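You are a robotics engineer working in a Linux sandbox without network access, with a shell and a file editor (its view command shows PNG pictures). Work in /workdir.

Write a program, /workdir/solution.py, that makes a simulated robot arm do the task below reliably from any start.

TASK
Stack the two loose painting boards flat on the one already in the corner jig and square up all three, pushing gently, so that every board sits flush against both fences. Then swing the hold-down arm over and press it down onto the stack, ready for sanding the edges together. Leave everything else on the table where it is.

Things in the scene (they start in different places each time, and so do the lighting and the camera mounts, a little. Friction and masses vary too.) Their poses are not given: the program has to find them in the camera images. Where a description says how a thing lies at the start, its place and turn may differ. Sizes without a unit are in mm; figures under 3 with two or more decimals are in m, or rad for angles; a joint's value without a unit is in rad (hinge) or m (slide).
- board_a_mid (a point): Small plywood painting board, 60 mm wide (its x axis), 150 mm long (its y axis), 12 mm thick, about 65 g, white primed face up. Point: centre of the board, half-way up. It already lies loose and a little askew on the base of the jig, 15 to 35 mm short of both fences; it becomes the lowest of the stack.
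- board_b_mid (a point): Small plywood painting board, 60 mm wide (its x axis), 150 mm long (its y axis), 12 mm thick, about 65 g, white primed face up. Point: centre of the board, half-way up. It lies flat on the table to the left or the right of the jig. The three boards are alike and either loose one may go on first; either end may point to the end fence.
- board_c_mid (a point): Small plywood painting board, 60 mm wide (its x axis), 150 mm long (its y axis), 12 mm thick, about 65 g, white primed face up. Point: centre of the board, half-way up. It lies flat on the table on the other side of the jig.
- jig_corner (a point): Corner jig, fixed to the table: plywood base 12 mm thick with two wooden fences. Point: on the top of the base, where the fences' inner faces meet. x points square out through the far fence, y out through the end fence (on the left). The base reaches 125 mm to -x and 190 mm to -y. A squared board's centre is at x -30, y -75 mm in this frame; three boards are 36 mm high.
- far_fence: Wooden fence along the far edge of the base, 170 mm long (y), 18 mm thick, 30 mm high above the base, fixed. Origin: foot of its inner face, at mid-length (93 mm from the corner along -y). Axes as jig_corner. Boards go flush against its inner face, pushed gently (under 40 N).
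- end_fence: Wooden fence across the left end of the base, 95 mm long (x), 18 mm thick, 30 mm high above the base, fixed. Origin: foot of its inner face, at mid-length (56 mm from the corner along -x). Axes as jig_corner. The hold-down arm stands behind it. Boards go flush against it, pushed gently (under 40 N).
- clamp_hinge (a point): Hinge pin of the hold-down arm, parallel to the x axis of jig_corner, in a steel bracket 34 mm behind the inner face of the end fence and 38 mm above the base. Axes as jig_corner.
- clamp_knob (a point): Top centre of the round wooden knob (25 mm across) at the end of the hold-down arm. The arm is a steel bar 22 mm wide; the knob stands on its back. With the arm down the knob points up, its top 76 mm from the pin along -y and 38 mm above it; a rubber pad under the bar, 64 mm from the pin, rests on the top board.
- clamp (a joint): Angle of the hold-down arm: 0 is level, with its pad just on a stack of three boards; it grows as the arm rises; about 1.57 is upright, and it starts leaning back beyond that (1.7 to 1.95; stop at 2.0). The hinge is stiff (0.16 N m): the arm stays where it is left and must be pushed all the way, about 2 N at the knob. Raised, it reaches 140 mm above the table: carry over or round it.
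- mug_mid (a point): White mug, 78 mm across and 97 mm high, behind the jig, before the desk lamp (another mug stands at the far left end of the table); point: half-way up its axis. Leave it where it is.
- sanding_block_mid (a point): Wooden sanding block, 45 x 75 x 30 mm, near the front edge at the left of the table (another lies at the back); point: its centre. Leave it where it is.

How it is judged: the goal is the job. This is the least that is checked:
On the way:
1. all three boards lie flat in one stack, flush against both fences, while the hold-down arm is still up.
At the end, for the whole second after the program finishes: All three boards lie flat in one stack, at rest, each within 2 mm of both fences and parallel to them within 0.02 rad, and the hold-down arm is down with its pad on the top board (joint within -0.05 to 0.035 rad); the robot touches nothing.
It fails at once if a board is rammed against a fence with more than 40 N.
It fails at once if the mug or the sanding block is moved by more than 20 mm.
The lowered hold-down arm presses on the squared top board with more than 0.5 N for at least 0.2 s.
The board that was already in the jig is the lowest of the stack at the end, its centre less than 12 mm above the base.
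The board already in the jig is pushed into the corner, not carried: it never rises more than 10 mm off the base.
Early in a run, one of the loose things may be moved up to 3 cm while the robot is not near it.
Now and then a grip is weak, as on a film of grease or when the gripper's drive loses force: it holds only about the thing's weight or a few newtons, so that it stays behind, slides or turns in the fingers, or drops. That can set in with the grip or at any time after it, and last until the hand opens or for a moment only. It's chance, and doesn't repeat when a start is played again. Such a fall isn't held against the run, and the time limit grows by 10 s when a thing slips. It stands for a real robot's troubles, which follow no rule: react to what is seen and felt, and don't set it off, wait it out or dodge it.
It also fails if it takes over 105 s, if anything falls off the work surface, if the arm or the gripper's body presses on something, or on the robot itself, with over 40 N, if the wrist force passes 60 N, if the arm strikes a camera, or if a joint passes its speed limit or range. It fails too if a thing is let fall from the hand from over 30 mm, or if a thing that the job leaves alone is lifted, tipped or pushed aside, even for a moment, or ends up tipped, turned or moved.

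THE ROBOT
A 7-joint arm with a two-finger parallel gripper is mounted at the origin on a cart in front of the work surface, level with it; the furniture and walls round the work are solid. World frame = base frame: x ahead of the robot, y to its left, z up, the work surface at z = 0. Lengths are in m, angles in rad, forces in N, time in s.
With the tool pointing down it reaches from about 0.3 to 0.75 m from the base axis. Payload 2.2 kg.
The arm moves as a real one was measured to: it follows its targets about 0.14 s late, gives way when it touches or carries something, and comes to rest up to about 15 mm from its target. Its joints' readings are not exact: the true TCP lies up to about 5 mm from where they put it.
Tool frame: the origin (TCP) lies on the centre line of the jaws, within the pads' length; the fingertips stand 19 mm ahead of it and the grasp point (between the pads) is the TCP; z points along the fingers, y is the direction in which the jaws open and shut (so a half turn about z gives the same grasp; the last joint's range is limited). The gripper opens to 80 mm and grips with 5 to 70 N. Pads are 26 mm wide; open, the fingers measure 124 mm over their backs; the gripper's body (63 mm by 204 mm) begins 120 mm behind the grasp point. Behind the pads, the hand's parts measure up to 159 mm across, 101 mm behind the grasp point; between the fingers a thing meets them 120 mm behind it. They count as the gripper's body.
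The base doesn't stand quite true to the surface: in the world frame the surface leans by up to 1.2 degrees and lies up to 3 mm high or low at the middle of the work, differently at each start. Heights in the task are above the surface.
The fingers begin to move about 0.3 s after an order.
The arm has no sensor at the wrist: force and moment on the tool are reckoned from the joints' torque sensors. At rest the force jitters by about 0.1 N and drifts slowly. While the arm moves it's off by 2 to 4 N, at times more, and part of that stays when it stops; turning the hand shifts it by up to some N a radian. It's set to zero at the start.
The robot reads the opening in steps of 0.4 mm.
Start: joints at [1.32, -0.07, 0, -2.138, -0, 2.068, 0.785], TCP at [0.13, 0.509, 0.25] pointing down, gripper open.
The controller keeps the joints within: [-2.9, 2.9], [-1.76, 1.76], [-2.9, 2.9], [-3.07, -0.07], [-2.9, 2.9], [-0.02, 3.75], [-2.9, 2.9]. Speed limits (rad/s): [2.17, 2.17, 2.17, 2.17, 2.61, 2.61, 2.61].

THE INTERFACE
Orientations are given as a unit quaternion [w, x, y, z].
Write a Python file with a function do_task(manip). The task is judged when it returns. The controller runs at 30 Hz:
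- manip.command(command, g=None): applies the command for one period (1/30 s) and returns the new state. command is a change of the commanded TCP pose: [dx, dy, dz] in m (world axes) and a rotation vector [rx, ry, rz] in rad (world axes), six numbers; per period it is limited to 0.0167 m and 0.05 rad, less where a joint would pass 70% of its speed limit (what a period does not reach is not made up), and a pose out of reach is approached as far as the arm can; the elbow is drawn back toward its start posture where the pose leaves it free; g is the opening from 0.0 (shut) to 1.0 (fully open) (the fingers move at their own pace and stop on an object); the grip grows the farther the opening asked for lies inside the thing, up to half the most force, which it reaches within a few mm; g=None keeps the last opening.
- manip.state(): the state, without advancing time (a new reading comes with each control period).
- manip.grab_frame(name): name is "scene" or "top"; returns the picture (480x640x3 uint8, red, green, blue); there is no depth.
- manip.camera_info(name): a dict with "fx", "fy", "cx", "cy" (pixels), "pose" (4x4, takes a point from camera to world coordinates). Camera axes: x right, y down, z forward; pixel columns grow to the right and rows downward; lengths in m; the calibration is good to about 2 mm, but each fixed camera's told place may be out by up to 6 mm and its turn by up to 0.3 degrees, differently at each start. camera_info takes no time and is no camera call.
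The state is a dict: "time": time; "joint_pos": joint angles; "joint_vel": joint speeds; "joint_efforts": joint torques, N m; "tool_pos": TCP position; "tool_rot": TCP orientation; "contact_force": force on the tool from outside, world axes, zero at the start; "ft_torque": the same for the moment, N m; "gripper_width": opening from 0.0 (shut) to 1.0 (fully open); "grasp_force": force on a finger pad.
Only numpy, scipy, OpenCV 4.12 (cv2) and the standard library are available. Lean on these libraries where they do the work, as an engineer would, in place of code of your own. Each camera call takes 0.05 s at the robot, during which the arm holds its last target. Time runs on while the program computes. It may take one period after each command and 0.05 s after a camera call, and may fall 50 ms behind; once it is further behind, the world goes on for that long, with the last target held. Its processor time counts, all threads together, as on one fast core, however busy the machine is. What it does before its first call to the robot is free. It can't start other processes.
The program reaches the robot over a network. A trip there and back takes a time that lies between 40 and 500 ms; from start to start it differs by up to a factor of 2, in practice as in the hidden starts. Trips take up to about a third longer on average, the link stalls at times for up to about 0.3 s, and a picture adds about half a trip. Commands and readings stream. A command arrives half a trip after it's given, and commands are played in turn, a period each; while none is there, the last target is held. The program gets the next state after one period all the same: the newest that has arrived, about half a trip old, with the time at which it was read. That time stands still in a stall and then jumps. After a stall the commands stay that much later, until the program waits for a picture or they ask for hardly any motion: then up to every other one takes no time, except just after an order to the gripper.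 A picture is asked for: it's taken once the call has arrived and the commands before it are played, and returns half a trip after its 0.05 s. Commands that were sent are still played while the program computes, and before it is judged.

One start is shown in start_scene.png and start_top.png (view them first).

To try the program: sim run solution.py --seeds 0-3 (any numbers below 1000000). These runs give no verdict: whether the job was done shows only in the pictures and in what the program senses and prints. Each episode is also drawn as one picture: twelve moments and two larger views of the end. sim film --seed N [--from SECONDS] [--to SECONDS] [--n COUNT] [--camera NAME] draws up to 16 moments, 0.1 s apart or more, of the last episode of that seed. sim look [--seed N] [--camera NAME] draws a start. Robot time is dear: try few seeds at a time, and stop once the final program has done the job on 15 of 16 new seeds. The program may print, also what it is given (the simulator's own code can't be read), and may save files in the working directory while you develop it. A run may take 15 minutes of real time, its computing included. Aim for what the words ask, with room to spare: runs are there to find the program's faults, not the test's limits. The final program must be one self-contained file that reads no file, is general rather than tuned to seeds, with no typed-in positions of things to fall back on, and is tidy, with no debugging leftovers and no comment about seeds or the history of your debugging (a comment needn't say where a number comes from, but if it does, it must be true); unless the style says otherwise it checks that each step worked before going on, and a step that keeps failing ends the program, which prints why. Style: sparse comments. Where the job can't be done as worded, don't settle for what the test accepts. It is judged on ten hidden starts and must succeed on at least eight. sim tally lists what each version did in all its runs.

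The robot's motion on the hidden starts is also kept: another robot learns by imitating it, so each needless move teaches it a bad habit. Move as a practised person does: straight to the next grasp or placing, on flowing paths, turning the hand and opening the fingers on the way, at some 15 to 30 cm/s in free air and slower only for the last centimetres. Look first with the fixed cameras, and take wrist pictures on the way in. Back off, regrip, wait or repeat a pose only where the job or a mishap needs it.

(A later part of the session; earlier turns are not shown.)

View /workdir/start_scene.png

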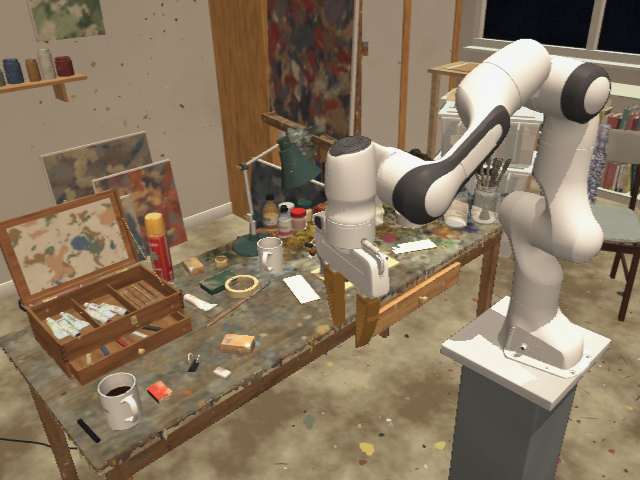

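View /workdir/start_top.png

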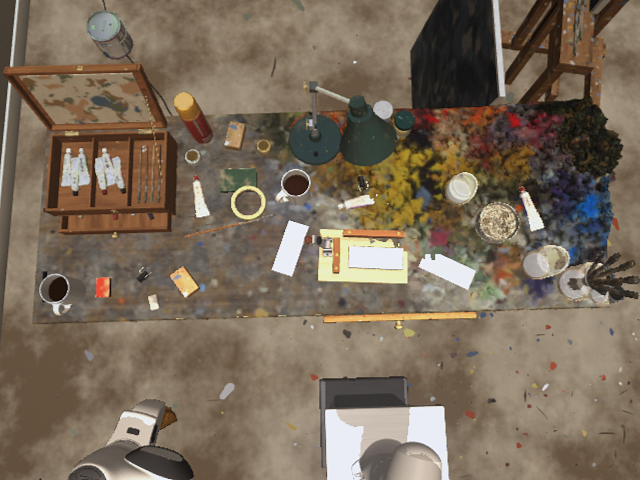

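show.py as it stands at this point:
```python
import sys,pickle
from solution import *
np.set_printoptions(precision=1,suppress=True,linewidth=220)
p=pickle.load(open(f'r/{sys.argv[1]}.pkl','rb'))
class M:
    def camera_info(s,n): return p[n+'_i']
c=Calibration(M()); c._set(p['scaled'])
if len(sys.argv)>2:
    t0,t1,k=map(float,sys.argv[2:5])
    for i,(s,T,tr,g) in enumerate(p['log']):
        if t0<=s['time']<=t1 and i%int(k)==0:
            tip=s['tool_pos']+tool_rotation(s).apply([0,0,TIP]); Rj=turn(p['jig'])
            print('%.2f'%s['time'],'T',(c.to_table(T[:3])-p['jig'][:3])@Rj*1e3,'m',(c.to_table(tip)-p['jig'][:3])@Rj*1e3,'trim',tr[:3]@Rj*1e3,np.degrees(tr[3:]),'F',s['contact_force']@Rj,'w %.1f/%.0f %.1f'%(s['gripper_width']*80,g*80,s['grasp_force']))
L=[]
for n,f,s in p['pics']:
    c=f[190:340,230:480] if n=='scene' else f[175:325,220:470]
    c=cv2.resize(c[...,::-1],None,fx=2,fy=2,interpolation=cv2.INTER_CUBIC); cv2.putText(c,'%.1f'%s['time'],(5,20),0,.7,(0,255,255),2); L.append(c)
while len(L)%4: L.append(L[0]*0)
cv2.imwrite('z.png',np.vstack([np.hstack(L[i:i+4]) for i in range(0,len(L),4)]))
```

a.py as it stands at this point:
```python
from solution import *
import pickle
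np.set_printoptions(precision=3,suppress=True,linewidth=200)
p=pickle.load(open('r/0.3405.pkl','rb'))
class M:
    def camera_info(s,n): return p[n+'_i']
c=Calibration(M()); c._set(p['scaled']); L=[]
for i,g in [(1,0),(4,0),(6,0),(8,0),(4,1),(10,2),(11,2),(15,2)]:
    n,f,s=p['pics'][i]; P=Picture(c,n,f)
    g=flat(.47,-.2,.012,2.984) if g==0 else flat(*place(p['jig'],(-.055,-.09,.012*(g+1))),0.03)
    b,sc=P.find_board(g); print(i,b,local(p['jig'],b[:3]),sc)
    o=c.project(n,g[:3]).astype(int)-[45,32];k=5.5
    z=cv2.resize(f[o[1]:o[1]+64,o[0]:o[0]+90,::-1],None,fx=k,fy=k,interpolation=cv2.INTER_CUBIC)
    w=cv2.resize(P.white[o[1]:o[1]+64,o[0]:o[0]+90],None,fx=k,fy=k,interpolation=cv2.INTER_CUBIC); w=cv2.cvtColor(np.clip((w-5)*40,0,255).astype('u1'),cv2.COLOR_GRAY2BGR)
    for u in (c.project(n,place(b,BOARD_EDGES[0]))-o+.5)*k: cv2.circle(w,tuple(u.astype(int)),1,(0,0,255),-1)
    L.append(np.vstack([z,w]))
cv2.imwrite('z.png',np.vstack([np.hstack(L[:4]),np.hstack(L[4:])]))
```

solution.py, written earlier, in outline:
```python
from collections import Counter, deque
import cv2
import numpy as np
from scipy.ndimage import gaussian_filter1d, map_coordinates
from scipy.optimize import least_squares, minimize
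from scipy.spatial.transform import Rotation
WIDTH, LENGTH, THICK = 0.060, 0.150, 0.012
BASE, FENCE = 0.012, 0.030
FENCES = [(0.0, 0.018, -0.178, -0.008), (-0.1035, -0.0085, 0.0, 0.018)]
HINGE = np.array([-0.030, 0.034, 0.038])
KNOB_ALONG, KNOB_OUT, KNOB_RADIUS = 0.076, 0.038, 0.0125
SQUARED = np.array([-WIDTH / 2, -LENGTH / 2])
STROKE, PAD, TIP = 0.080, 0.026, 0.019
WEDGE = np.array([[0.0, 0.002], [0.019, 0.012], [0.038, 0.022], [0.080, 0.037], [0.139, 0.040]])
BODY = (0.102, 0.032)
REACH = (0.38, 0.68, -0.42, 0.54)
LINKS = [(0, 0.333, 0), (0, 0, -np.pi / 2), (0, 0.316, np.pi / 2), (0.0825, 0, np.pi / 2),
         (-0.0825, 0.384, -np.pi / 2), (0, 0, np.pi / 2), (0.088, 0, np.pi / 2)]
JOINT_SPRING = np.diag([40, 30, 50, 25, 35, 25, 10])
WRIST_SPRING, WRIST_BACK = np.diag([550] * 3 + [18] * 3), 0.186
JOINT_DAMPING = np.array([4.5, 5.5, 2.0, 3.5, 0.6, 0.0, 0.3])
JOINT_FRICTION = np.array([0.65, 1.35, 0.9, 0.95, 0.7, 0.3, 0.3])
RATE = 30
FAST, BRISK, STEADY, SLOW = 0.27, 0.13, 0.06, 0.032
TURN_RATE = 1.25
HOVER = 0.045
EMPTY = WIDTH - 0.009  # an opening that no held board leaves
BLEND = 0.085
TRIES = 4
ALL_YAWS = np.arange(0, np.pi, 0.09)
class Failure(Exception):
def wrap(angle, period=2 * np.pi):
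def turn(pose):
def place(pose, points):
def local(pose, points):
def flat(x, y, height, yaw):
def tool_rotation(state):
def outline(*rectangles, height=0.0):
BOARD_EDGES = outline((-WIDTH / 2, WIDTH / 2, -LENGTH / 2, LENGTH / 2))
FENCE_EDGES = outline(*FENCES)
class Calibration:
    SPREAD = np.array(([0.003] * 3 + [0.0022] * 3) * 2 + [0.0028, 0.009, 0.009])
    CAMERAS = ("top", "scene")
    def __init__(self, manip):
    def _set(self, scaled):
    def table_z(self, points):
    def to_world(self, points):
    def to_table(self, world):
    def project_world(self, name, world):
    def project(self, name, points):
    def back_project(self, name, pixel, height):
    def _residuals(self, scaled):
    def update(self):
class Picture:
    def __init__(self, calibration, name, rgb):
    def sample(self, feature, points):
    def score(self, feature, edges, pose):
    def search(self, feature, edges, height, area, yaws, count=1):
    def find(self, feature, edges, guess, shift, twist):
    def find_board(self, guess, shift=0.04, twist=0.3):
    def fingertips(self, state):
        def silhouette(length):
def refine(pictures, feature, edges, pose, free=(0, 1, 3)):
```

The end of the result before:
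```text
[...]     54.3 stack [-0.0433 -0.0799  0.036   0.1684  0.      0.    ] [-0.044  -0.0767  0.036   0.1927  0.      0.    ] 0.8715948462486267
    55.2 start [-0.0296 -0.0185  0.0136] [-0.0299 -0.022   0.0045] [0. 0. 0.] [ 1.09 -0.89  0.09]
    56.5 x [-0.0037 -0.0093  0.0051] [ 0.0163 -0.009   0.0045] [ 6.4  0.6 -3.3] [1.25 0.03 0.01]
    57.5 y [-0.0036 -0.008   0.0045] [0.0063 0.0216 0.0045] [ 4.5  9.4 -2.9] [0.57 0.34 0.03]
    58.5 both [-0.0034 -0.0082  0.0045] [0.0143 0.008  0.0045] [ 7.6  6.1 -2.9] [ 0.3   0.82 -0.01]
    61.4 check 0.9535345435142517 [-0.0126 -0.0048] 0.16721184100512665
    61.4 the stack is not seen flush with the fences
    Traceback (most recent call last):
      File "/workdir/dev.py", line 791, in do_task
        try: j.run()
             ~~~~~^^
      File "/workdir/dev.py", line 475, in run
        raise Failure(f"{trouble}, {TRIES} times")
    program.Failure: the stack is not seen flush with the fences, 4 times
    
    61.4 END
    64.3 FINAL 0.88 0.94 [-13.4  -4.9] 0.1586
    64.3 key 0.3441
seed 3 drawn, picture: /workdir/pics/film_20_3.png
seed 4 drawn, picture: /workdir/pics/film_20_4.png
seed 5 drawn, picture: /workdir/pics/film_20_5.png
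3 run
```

```bash
cd /workdir; python3 show.py 0.3854; cp z.png z2.png;  python3 show.py 0.3441 17 21 3
```

View /workdir/z.png

View /workdir/z2.png

```text
17.08 T [-108.9 -155.3   26.1] m [ -97.5 -154.4   51.1] trim [ 2.5  1.  -4.8] [ 1.  -0.5 -0.1] F [ 1.6 -0.9  1.8] w 80.1/80 0.0
17.19 T [-111.  -155.8   16.6] m [ -99.6 -154.1   44.4] trim [ 2.5  1.3 -4.7] [ 1.  -0.5 -0.1] F [2.9 0.2 1.7] w 80.1/80 0.0
17.28 T [-111.5 -155.9    9.9] m [-103.2 -154.2   34.5] trim [ 2.9  1.5 -4.2] [ 0.9 -0.5 -0.1] F [ 2.1 -0.8  1.4] w 80.1/80 0.0
17.38 T [-111.5 -155.9    5.9] m [-107.1 -154.3   23.3] trim [ 4.   1.4 -3.3] [ 0.8 -0.4 -0.1] F [ 2.2 -1.1  0.6] w 80.1/80 0.0
17.48 T [-111.5 -155.9    4.5] m [-110.1 -154.4   12.2] trim [ 4.2  0.6 -2.1] [ 0.6 -0.4 -0.2] F [ 1.4 -0.9 -0.8] w 80.1/80 0.0
17.59 T [-111.5 -155.9    4.4] m [-111.1 -154.3    4.9] trim [ 2.2 -0.2  1.1] [ 0.4 -0.3 -0.3] F [ 1.7 -0.5 -0.2] w 80.1/80 0.0
17.69 T [-110.6 -155.3    4.4] m [-111.9 -154.5    1.9] trim [ 4.1  0.6 -0.1] [ 0.3  0.1 -0.5] F [ 2.1 -0.7 -0.1] w 80.1/80 0.1
17.79 T [-106.6 -152.5    4.4] m [-111.9 -154.5    1.9] trim [ 5.9  1.7 -1.2] [ 0.1  0.4 -0.6] F [ 2.1 -0.6  0.6] w 80.1/80 0.1
17.89 T [-101.7 -149.1    4.4] m [-111.  -154.3    2.3] trim [ 6.5  1.9 -1.2] [ 0.1  0.5 -0.6] F [ 2.2 -1.3 -0.5] w 80.1/80 0.0
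17.99 T [ -96.7 -145.6    4.4] m [-108.2 -152.5    3.8] trim [ 6.7  1.9 -1. ] [ 0.1  0.5 -0.6] F [ 2.6 -1.  -0.8] w 80.1/80 0.0
18.08 T [ -91.8 -142.2    4.4] m [-104.1 -149.7    5.2] trim [ 6.7  1.9 -0.9] [ 0.   0.5 -0.6] F [ 1.3 -3.  -1. ] w 80.1/80 0.2
18.19 T [ -86.9 -138.8    4.4] m [ -98.4 -146.     6.2] trim [ 6.8  1.9 -1.1] [ 0.   0.5 -0.6] F [ 0.1 -1.8  0.5] w 80.1/80 0.2
18.29 T [ -81.9 -135.4    4.4] m [ -93.8 -143.3    6.2] trim [ 6.9  1.8 -1.3] [ 0.   0.5 -0.5] F [ 0.7 -1.9  0.9] w 80.1/80 0.5
18.38 T [ -77.  -132.     4.4] m [ -89.6 -141.5    5.9] trim [ 6.9  1.8 -1.5] [ 0.   0.5 -0.5] F [ 0.1 -2.2  1. ] w 80.1/80 0.7
18.48 T [ -72.1 -128.6    4.4] m [ -84.8 -139.5    5.7] trim [ 6.9  1.7 -1.7] [-0.   0.5 -0.5] F [ 0.5 -2.8  0.6] w 80.1/80 0.7
18.58 T [ -67.2 -125.3    4.4] m [ -79.7 -137.     5.6] trim [ 7.   1.7 -1.8] [-0.   0.5 -0.5] F [ 0.7 -2.   1.3] w 80.1/80 0.7
18.69 T [ -63.  -123.4    4.4] m [ -75.1 -133.9    5.3] trim [ 6.7  1.  -1.7] [ 0.   0.5 -0.6] F [-0.9 -2.9  1.6] w 80.1/80 1.2
18.79 T [ -59.7 -123.2    4.4] m [ -71.  -130.9    5.2] trim [ 6.4 -0.5 -1.5] [ 0.2  0.4 -0.3] F [-0.3 -3.7  1.4] w 80.1/80 1.3
18.88 T [ -56.5 -123.3    4.4] m [ -67.2 -128.5    5.3] trim [ 6.4 -0.9 -1.5] [ 0.2  0.4 -0.2] F [ 0.3 -2.   1.4] w 80.1/80 1.1
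18.98 T [ -53.3 -123.3    4.4] m [ -65.5 -127.8    4.9] trim [ 6.4 -1.  -1.6] [ 0.2  0.4 -0.2] F [-3.1 -4.6  4.4] w 80.1/80 2.8
19.09 T [ -53.4 -122.9    4.4] m [ -65.2 -127.9    5. ] trim [ 1.8 -0.1  2.2] [ 0.2 -0.1 -0.5] F [-3.8 -4.9  3.5] w 80.1/80 2.9
19.19 T [ -54.2 -119.3    4.4] m [ -64.8 -127.9    4.9] trim [-1.4  0.9  4.7] [ 0.  -0.5 -0.6] F [-4.7 -4.4  4.2] w 80.1/80 3.3
19.29 T [ -55.2 -114.2    4.4] m [ -64.8 -127.9    4.9] trim [-1.9  1.2  5.1] [-0.  -0.5 -0.6] F [-4.7 -4.3  4.2] w 80.1/80 3.2
19.39 T [ -55.3 -110.7    4.4] m [ -64.9 -127.7    4.9] trim [1.3 1.5 2.9] [ 0.  -0.2 -0.6] F [-4.  -5.5  4.2] w 80.1/80 3.3
19.49 T [ -55.3 -107.5    4.4] m [ -64.9 -127.4    4.9] trim [2.7 1.7 1.9] [ 0.  -0.1 -0.6] F [-3.4 -7.8  4.3] w 80.1/80 4.1
19.59 T [ -55.3 -104.3    4.4] m [ -65.  -127.2    4.9] trim [3.  1.7 1.7] [ 0.  -0.1 -0.6] F [-2.7 -9.4  4.4] w 80.1/80 4.7
19.68 T [ -55.2 -101.1    4.4] m [ -65.  -127.1    4.8] trim [3.1 1.7 1.6] [ 0.  -0.1 -0.6] F [ -2.2 -10.3   4.1] w 80.1/80 5.1
19.79 T [ -55.2 -100.     4.4] m [ -65.1 -126.9    4.8] trim [2.1 0.3 2.3] [ 0.2 -0.1 -0.4] F [ -1.7 -11.5   3.9] w 80.1/80 5.9
19.89 T [ -54.5 -101.     4.4] m [ -65.1 -126.7    4.8] trim [ 4.2 -1.1  0.5] [ 0.4  0.1 -0. ] F [ -2.1 -13.1   3.3] w 80.1/80 6.6
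19.99 T [ -52.8 -103.5    4.4] m [ -65.1 -126.7    4.8] trim [ 5.4 -1.9 -0.7] [0.5 0.3 0.1] F [ -2.1 -13.2   3.4] w 80.1/80 6.5
20.09 T [ -50.9 -106.1    4.4] m [ -65.  -126.8    4.8] trim [ 5.7 -2.  -1. ] [0.5 0.3 0.1] F [ -2.7 -12.4   3.5] w 80.1/80 6.4
20.19 T [ -49.1 -108.7    4.4] m [ -65.  -126.9    4.7] trim [ 5.8 -2.1 -1. ] [0.5 0.3 0.1] F [ -3.6 -11.1   5. ] w 80.1/80 6.4
20.28 T [ -47.6 -110.7    4.4] m [ -64.9 -127.     4.8] trim [ 5.6 -1.9 -0.8] [0.5 0.3 0.1] F [ -4.5 -10.6   4.9] w 80.1/80 6.3
20.39 T [ -47.3 -111.2    4.4] m [ -64.8 -127.2    4.8] trim [ 3.2 -1.   1.3] [ 0.4 -0.  -0.1] F [-5.6 -9.5  5.2] w 80.1/80 6.1
20.49 T [ -47.3 -111.2    4.4] m [ -64.8 -127.2    4.8] trim [ 1.6 -0.6  2.5] [ 0.3 -0.2 -0.2] F [-5.4 -9.2  5. ] w 80.1/80 6.0
20.58 T [ -47.3 -111.2    4.4] m [ -64.8 -127.2    4.9] trim [ 1.3 -0.5  2.7] [ 0.3 -0.2 -0.3] F [-5.4 -9.1  4.9] w 80.1/80 6.0
20.69 T [ -47.3 -111.2    4.4] m [ -64.8 -127.2    4.9] trim [ 1.2 -0.4  2.8] [ 0.3 -0.2 -0.3] F [-5.4 -9.3  4.9] w 80.1/80 6.0
20.79 T [ -49.9 -113.6    4.4] m [ -64.8 -127.2    4.9] trim [-2.8 -2.   6.1] [ 0.5 -0.7 -0.1] F [-5.4 -9.2  5. ] w 80.1/80 6.0
20.89 T [ -58.7 -121.9    4.4] m [ -64.8 -127.2    4.9] trim [-6.1 -2.9  8.5] [ 0.7 -0.9 -0. ] F [-5.5 -9.3  5. ] w 80.1/80 6.0
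20.98 T [ -68.1 -130.8    4.4] m [ -65.  -127.5    4.7] trim [-7.  -3.1  9.1] [ 0.8 -1.  -0. ] F [-4.1 -6.3  5.7] w 80.1/80 4.8
```

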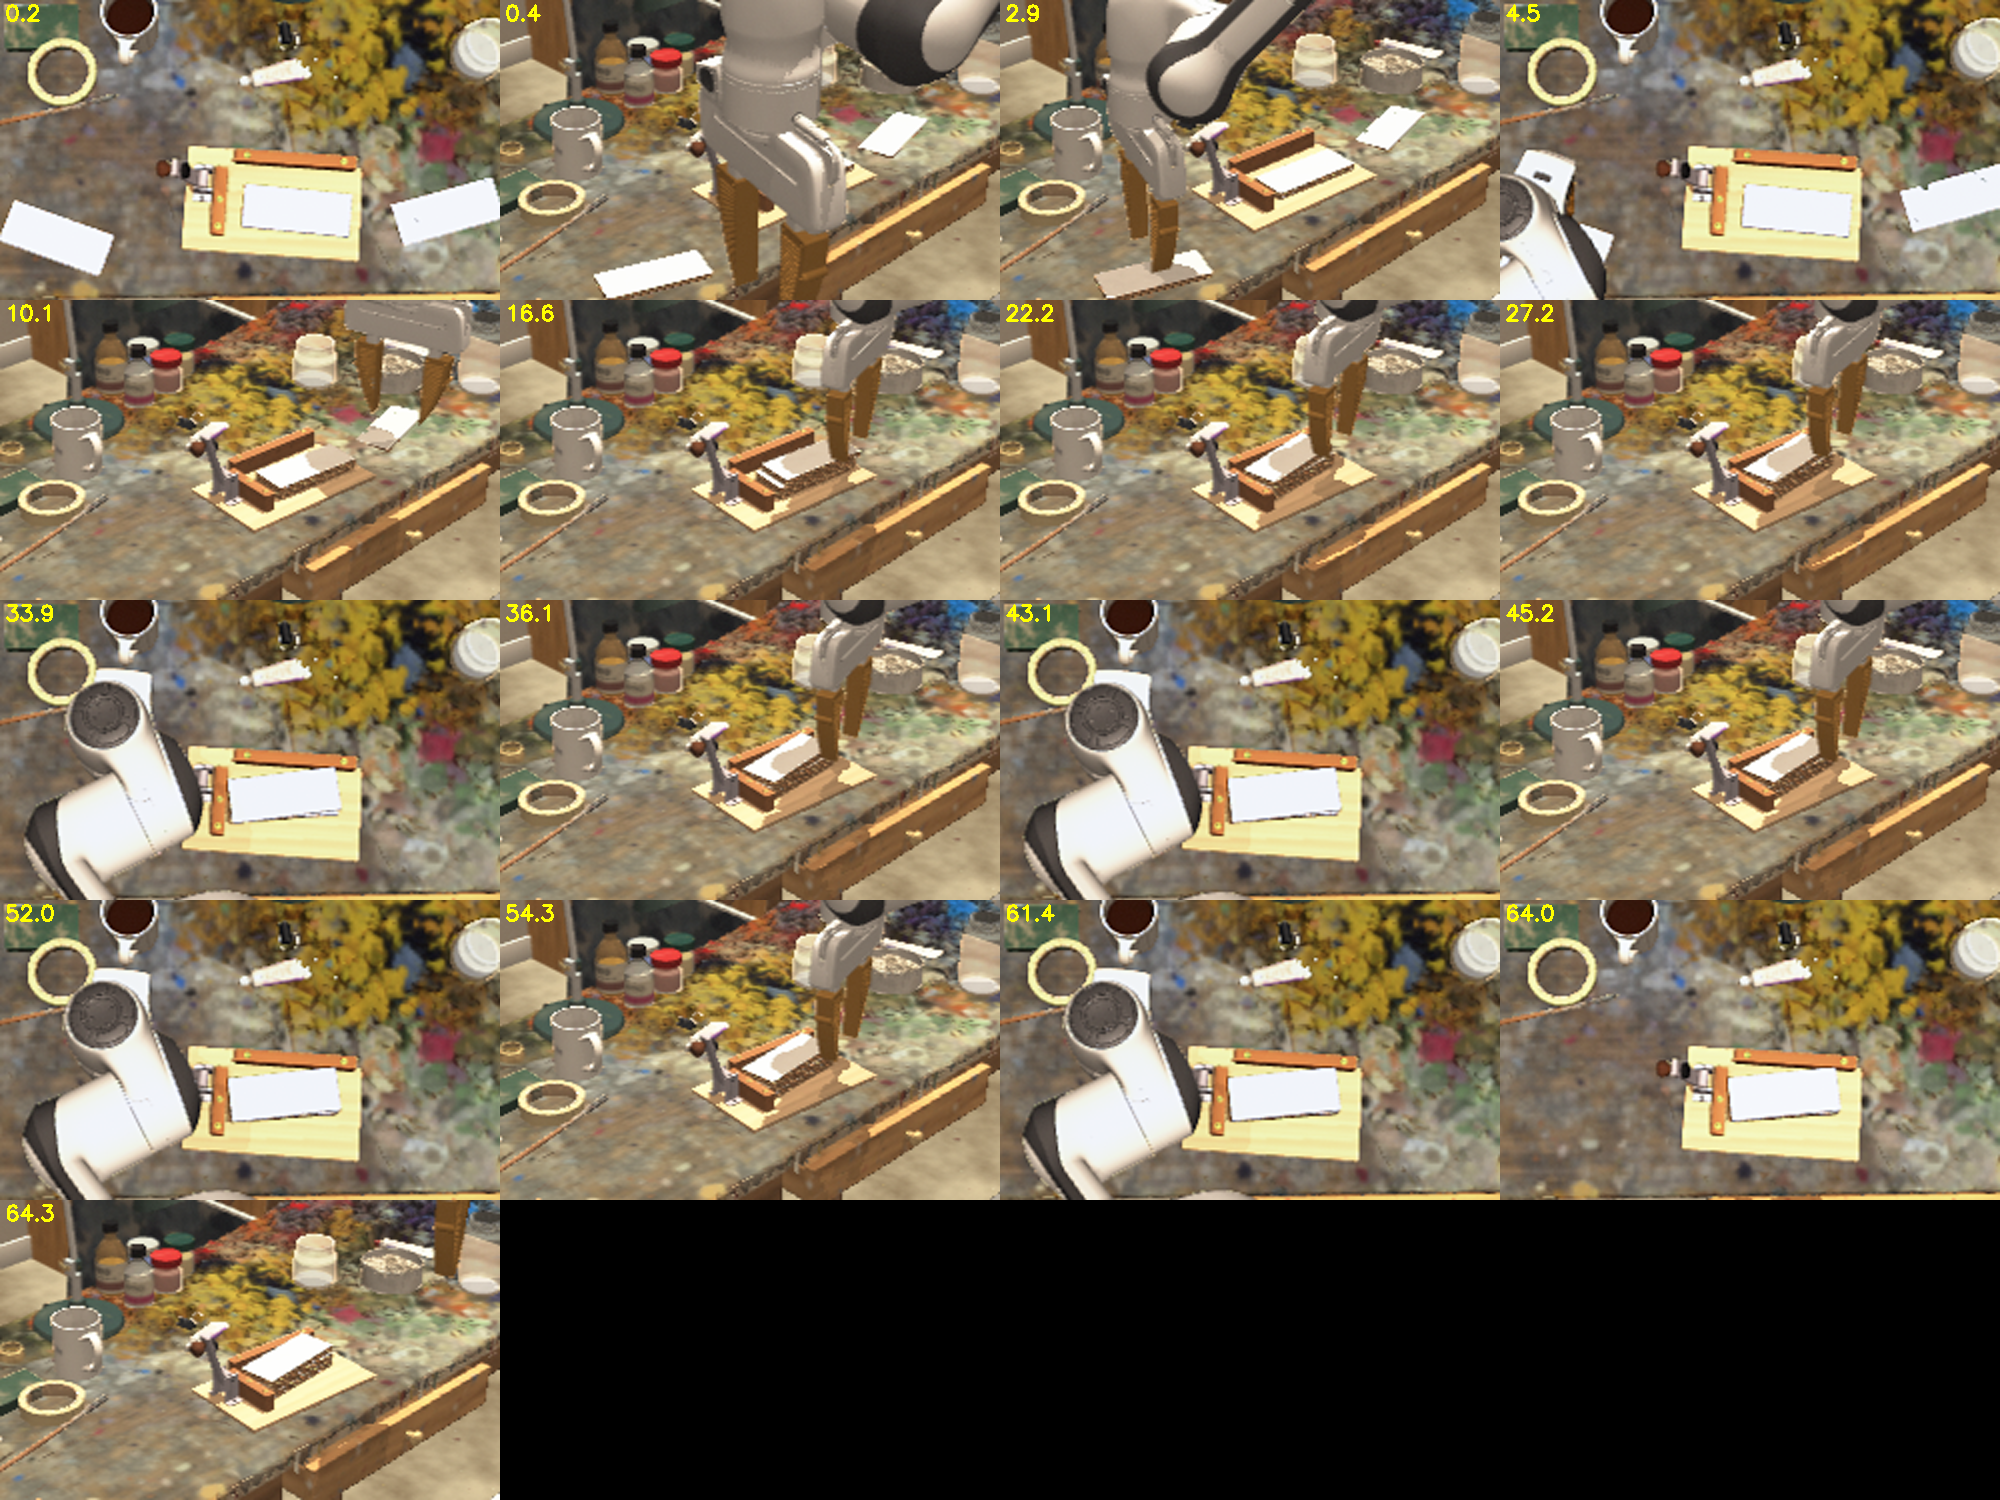

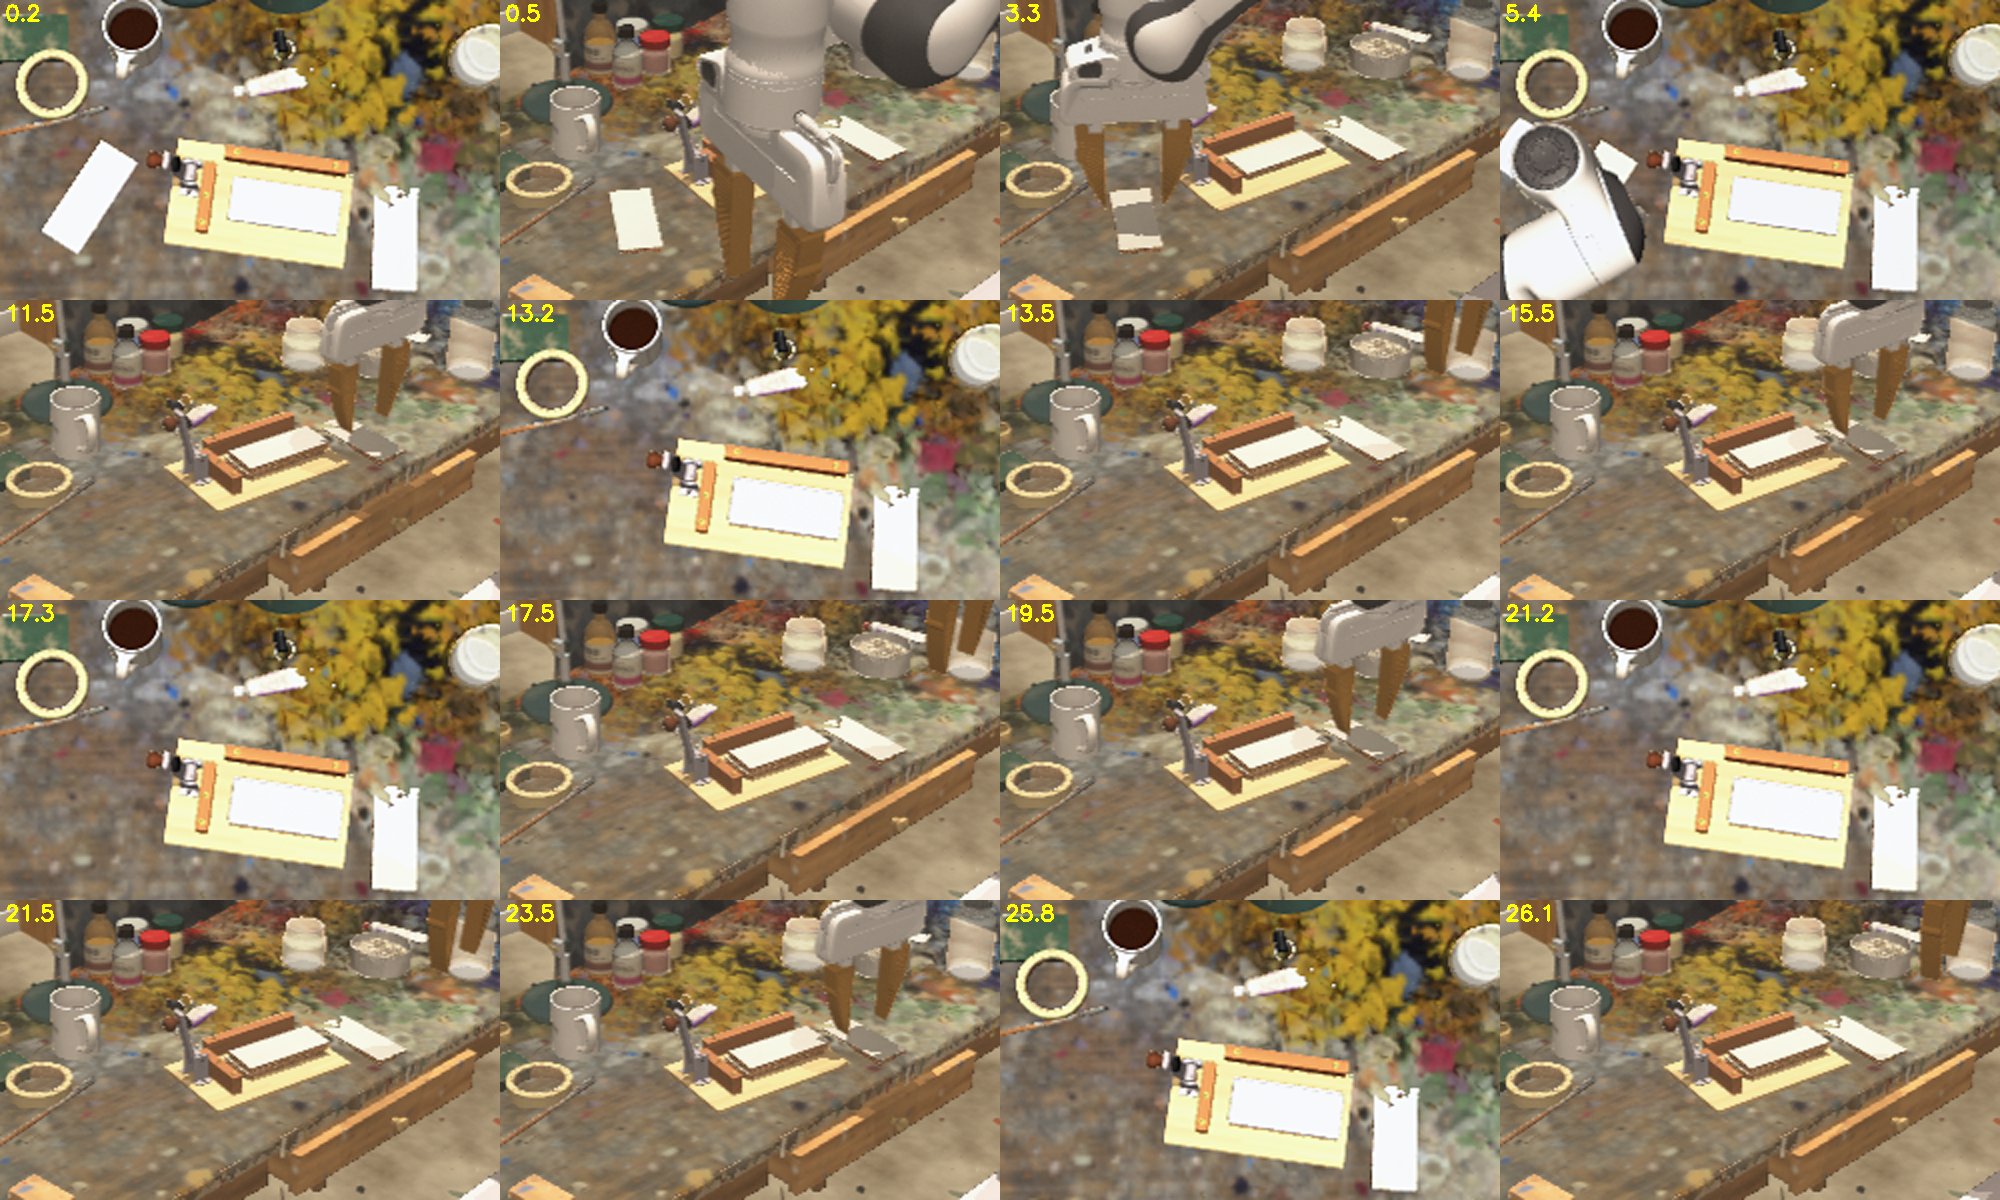

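```bash
cd /workdir; cat > a.py <<'E'
from solution import *
import pickle
L=[]
for key,i,g in [('0.3854',4,(.49,-.104)),('0.3405',4,(.47,-.21)),('0.3441',4,(.52,-.19)),('0.3854',2,(.556,.31))]:
    p=pickle.load(open(f'r/{key}.pkl','rb'))
    class M:
        def camera_info(s,n): return p[n+'_i']
    c=Calibration(M()); c._set(p['scaled'])
    n,f,s=p['pics'][i]; P=Picture(c,n,f)
    o=c.project(n,np.r_[g,.012]).astype(int)-[35,25];k=7
    cr=lambda a:cv2.resize(a[o[1]:o[1]+50,o[0]:o[0]+70],None,fx=k,fy=k,interpolation=cv2.INTER_NEAREST)
    G=lambda w:cv2.cvtColor(np.clip(w,0,255).astype('u1'),cv2.COLOR_GRAY2BGR)
    print(f[o[1]+25,o[0]+15:o[0]+60:3].tolist())
    L.append(np.vstack([cr(f[...,::-1]),G((cr(P.white)-5)*40),G(200+400*cr(P.log[...,2]-P.log[...,:2].max(2)))]))
cv2.imwrite('z.png',np.hstack(L))
E
python3 a.py
```

View /workdir/z.png

```text
[[242, 232, 209], [111, 97, 79], [134, 124, 102], [158, 136, 112], [243, 232, 211], [189, 173, 151], [146, 134, 117], [148, 135, 118], [146, 134, 116], [144, 133, 115], [143, 131, 115], [181, 172, 151], [201, 198, 173], [165, 155, 127], [154, 142, 114]]
[[174, 153, 122], [144, 126, 101], [250, 246, 233], [125, 118, 106], [126, 118, 107], [125, 118, 106], [126, 120, 108], [126, 119, 106], [129, 121, 109], [128, 122, 109], [127, 120, 108], [129, 121, 108], [251, 247, 234], [229, 209, 176], [127, 104, 75]]
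[[166, 143, 117], [148, 153, 119], [131, 141, 105], [136, 148, 108], [253, 253, 246], [254, 254, 249], [254, 254, 248], [254, 254, 248], [254, 254, 249], [254, 254, 250], [254, 254, 250], [149, 150, 117], [150, 152, 115], [176, 180, 137], [200, 200, 150]]
[[133, 109, 85], [135, 111, 85], [131, 109, 84], [133, 118, 89], [143, 130, 114], [142, 130, 113], [141, 129, 112], [141, 129, 113], [140, 129, 112], [141, 130, 113], [139, 124, 104], [132, 117, 92], [126, 112, 89], [131, 117, 100], [134, 116, 88]]
```

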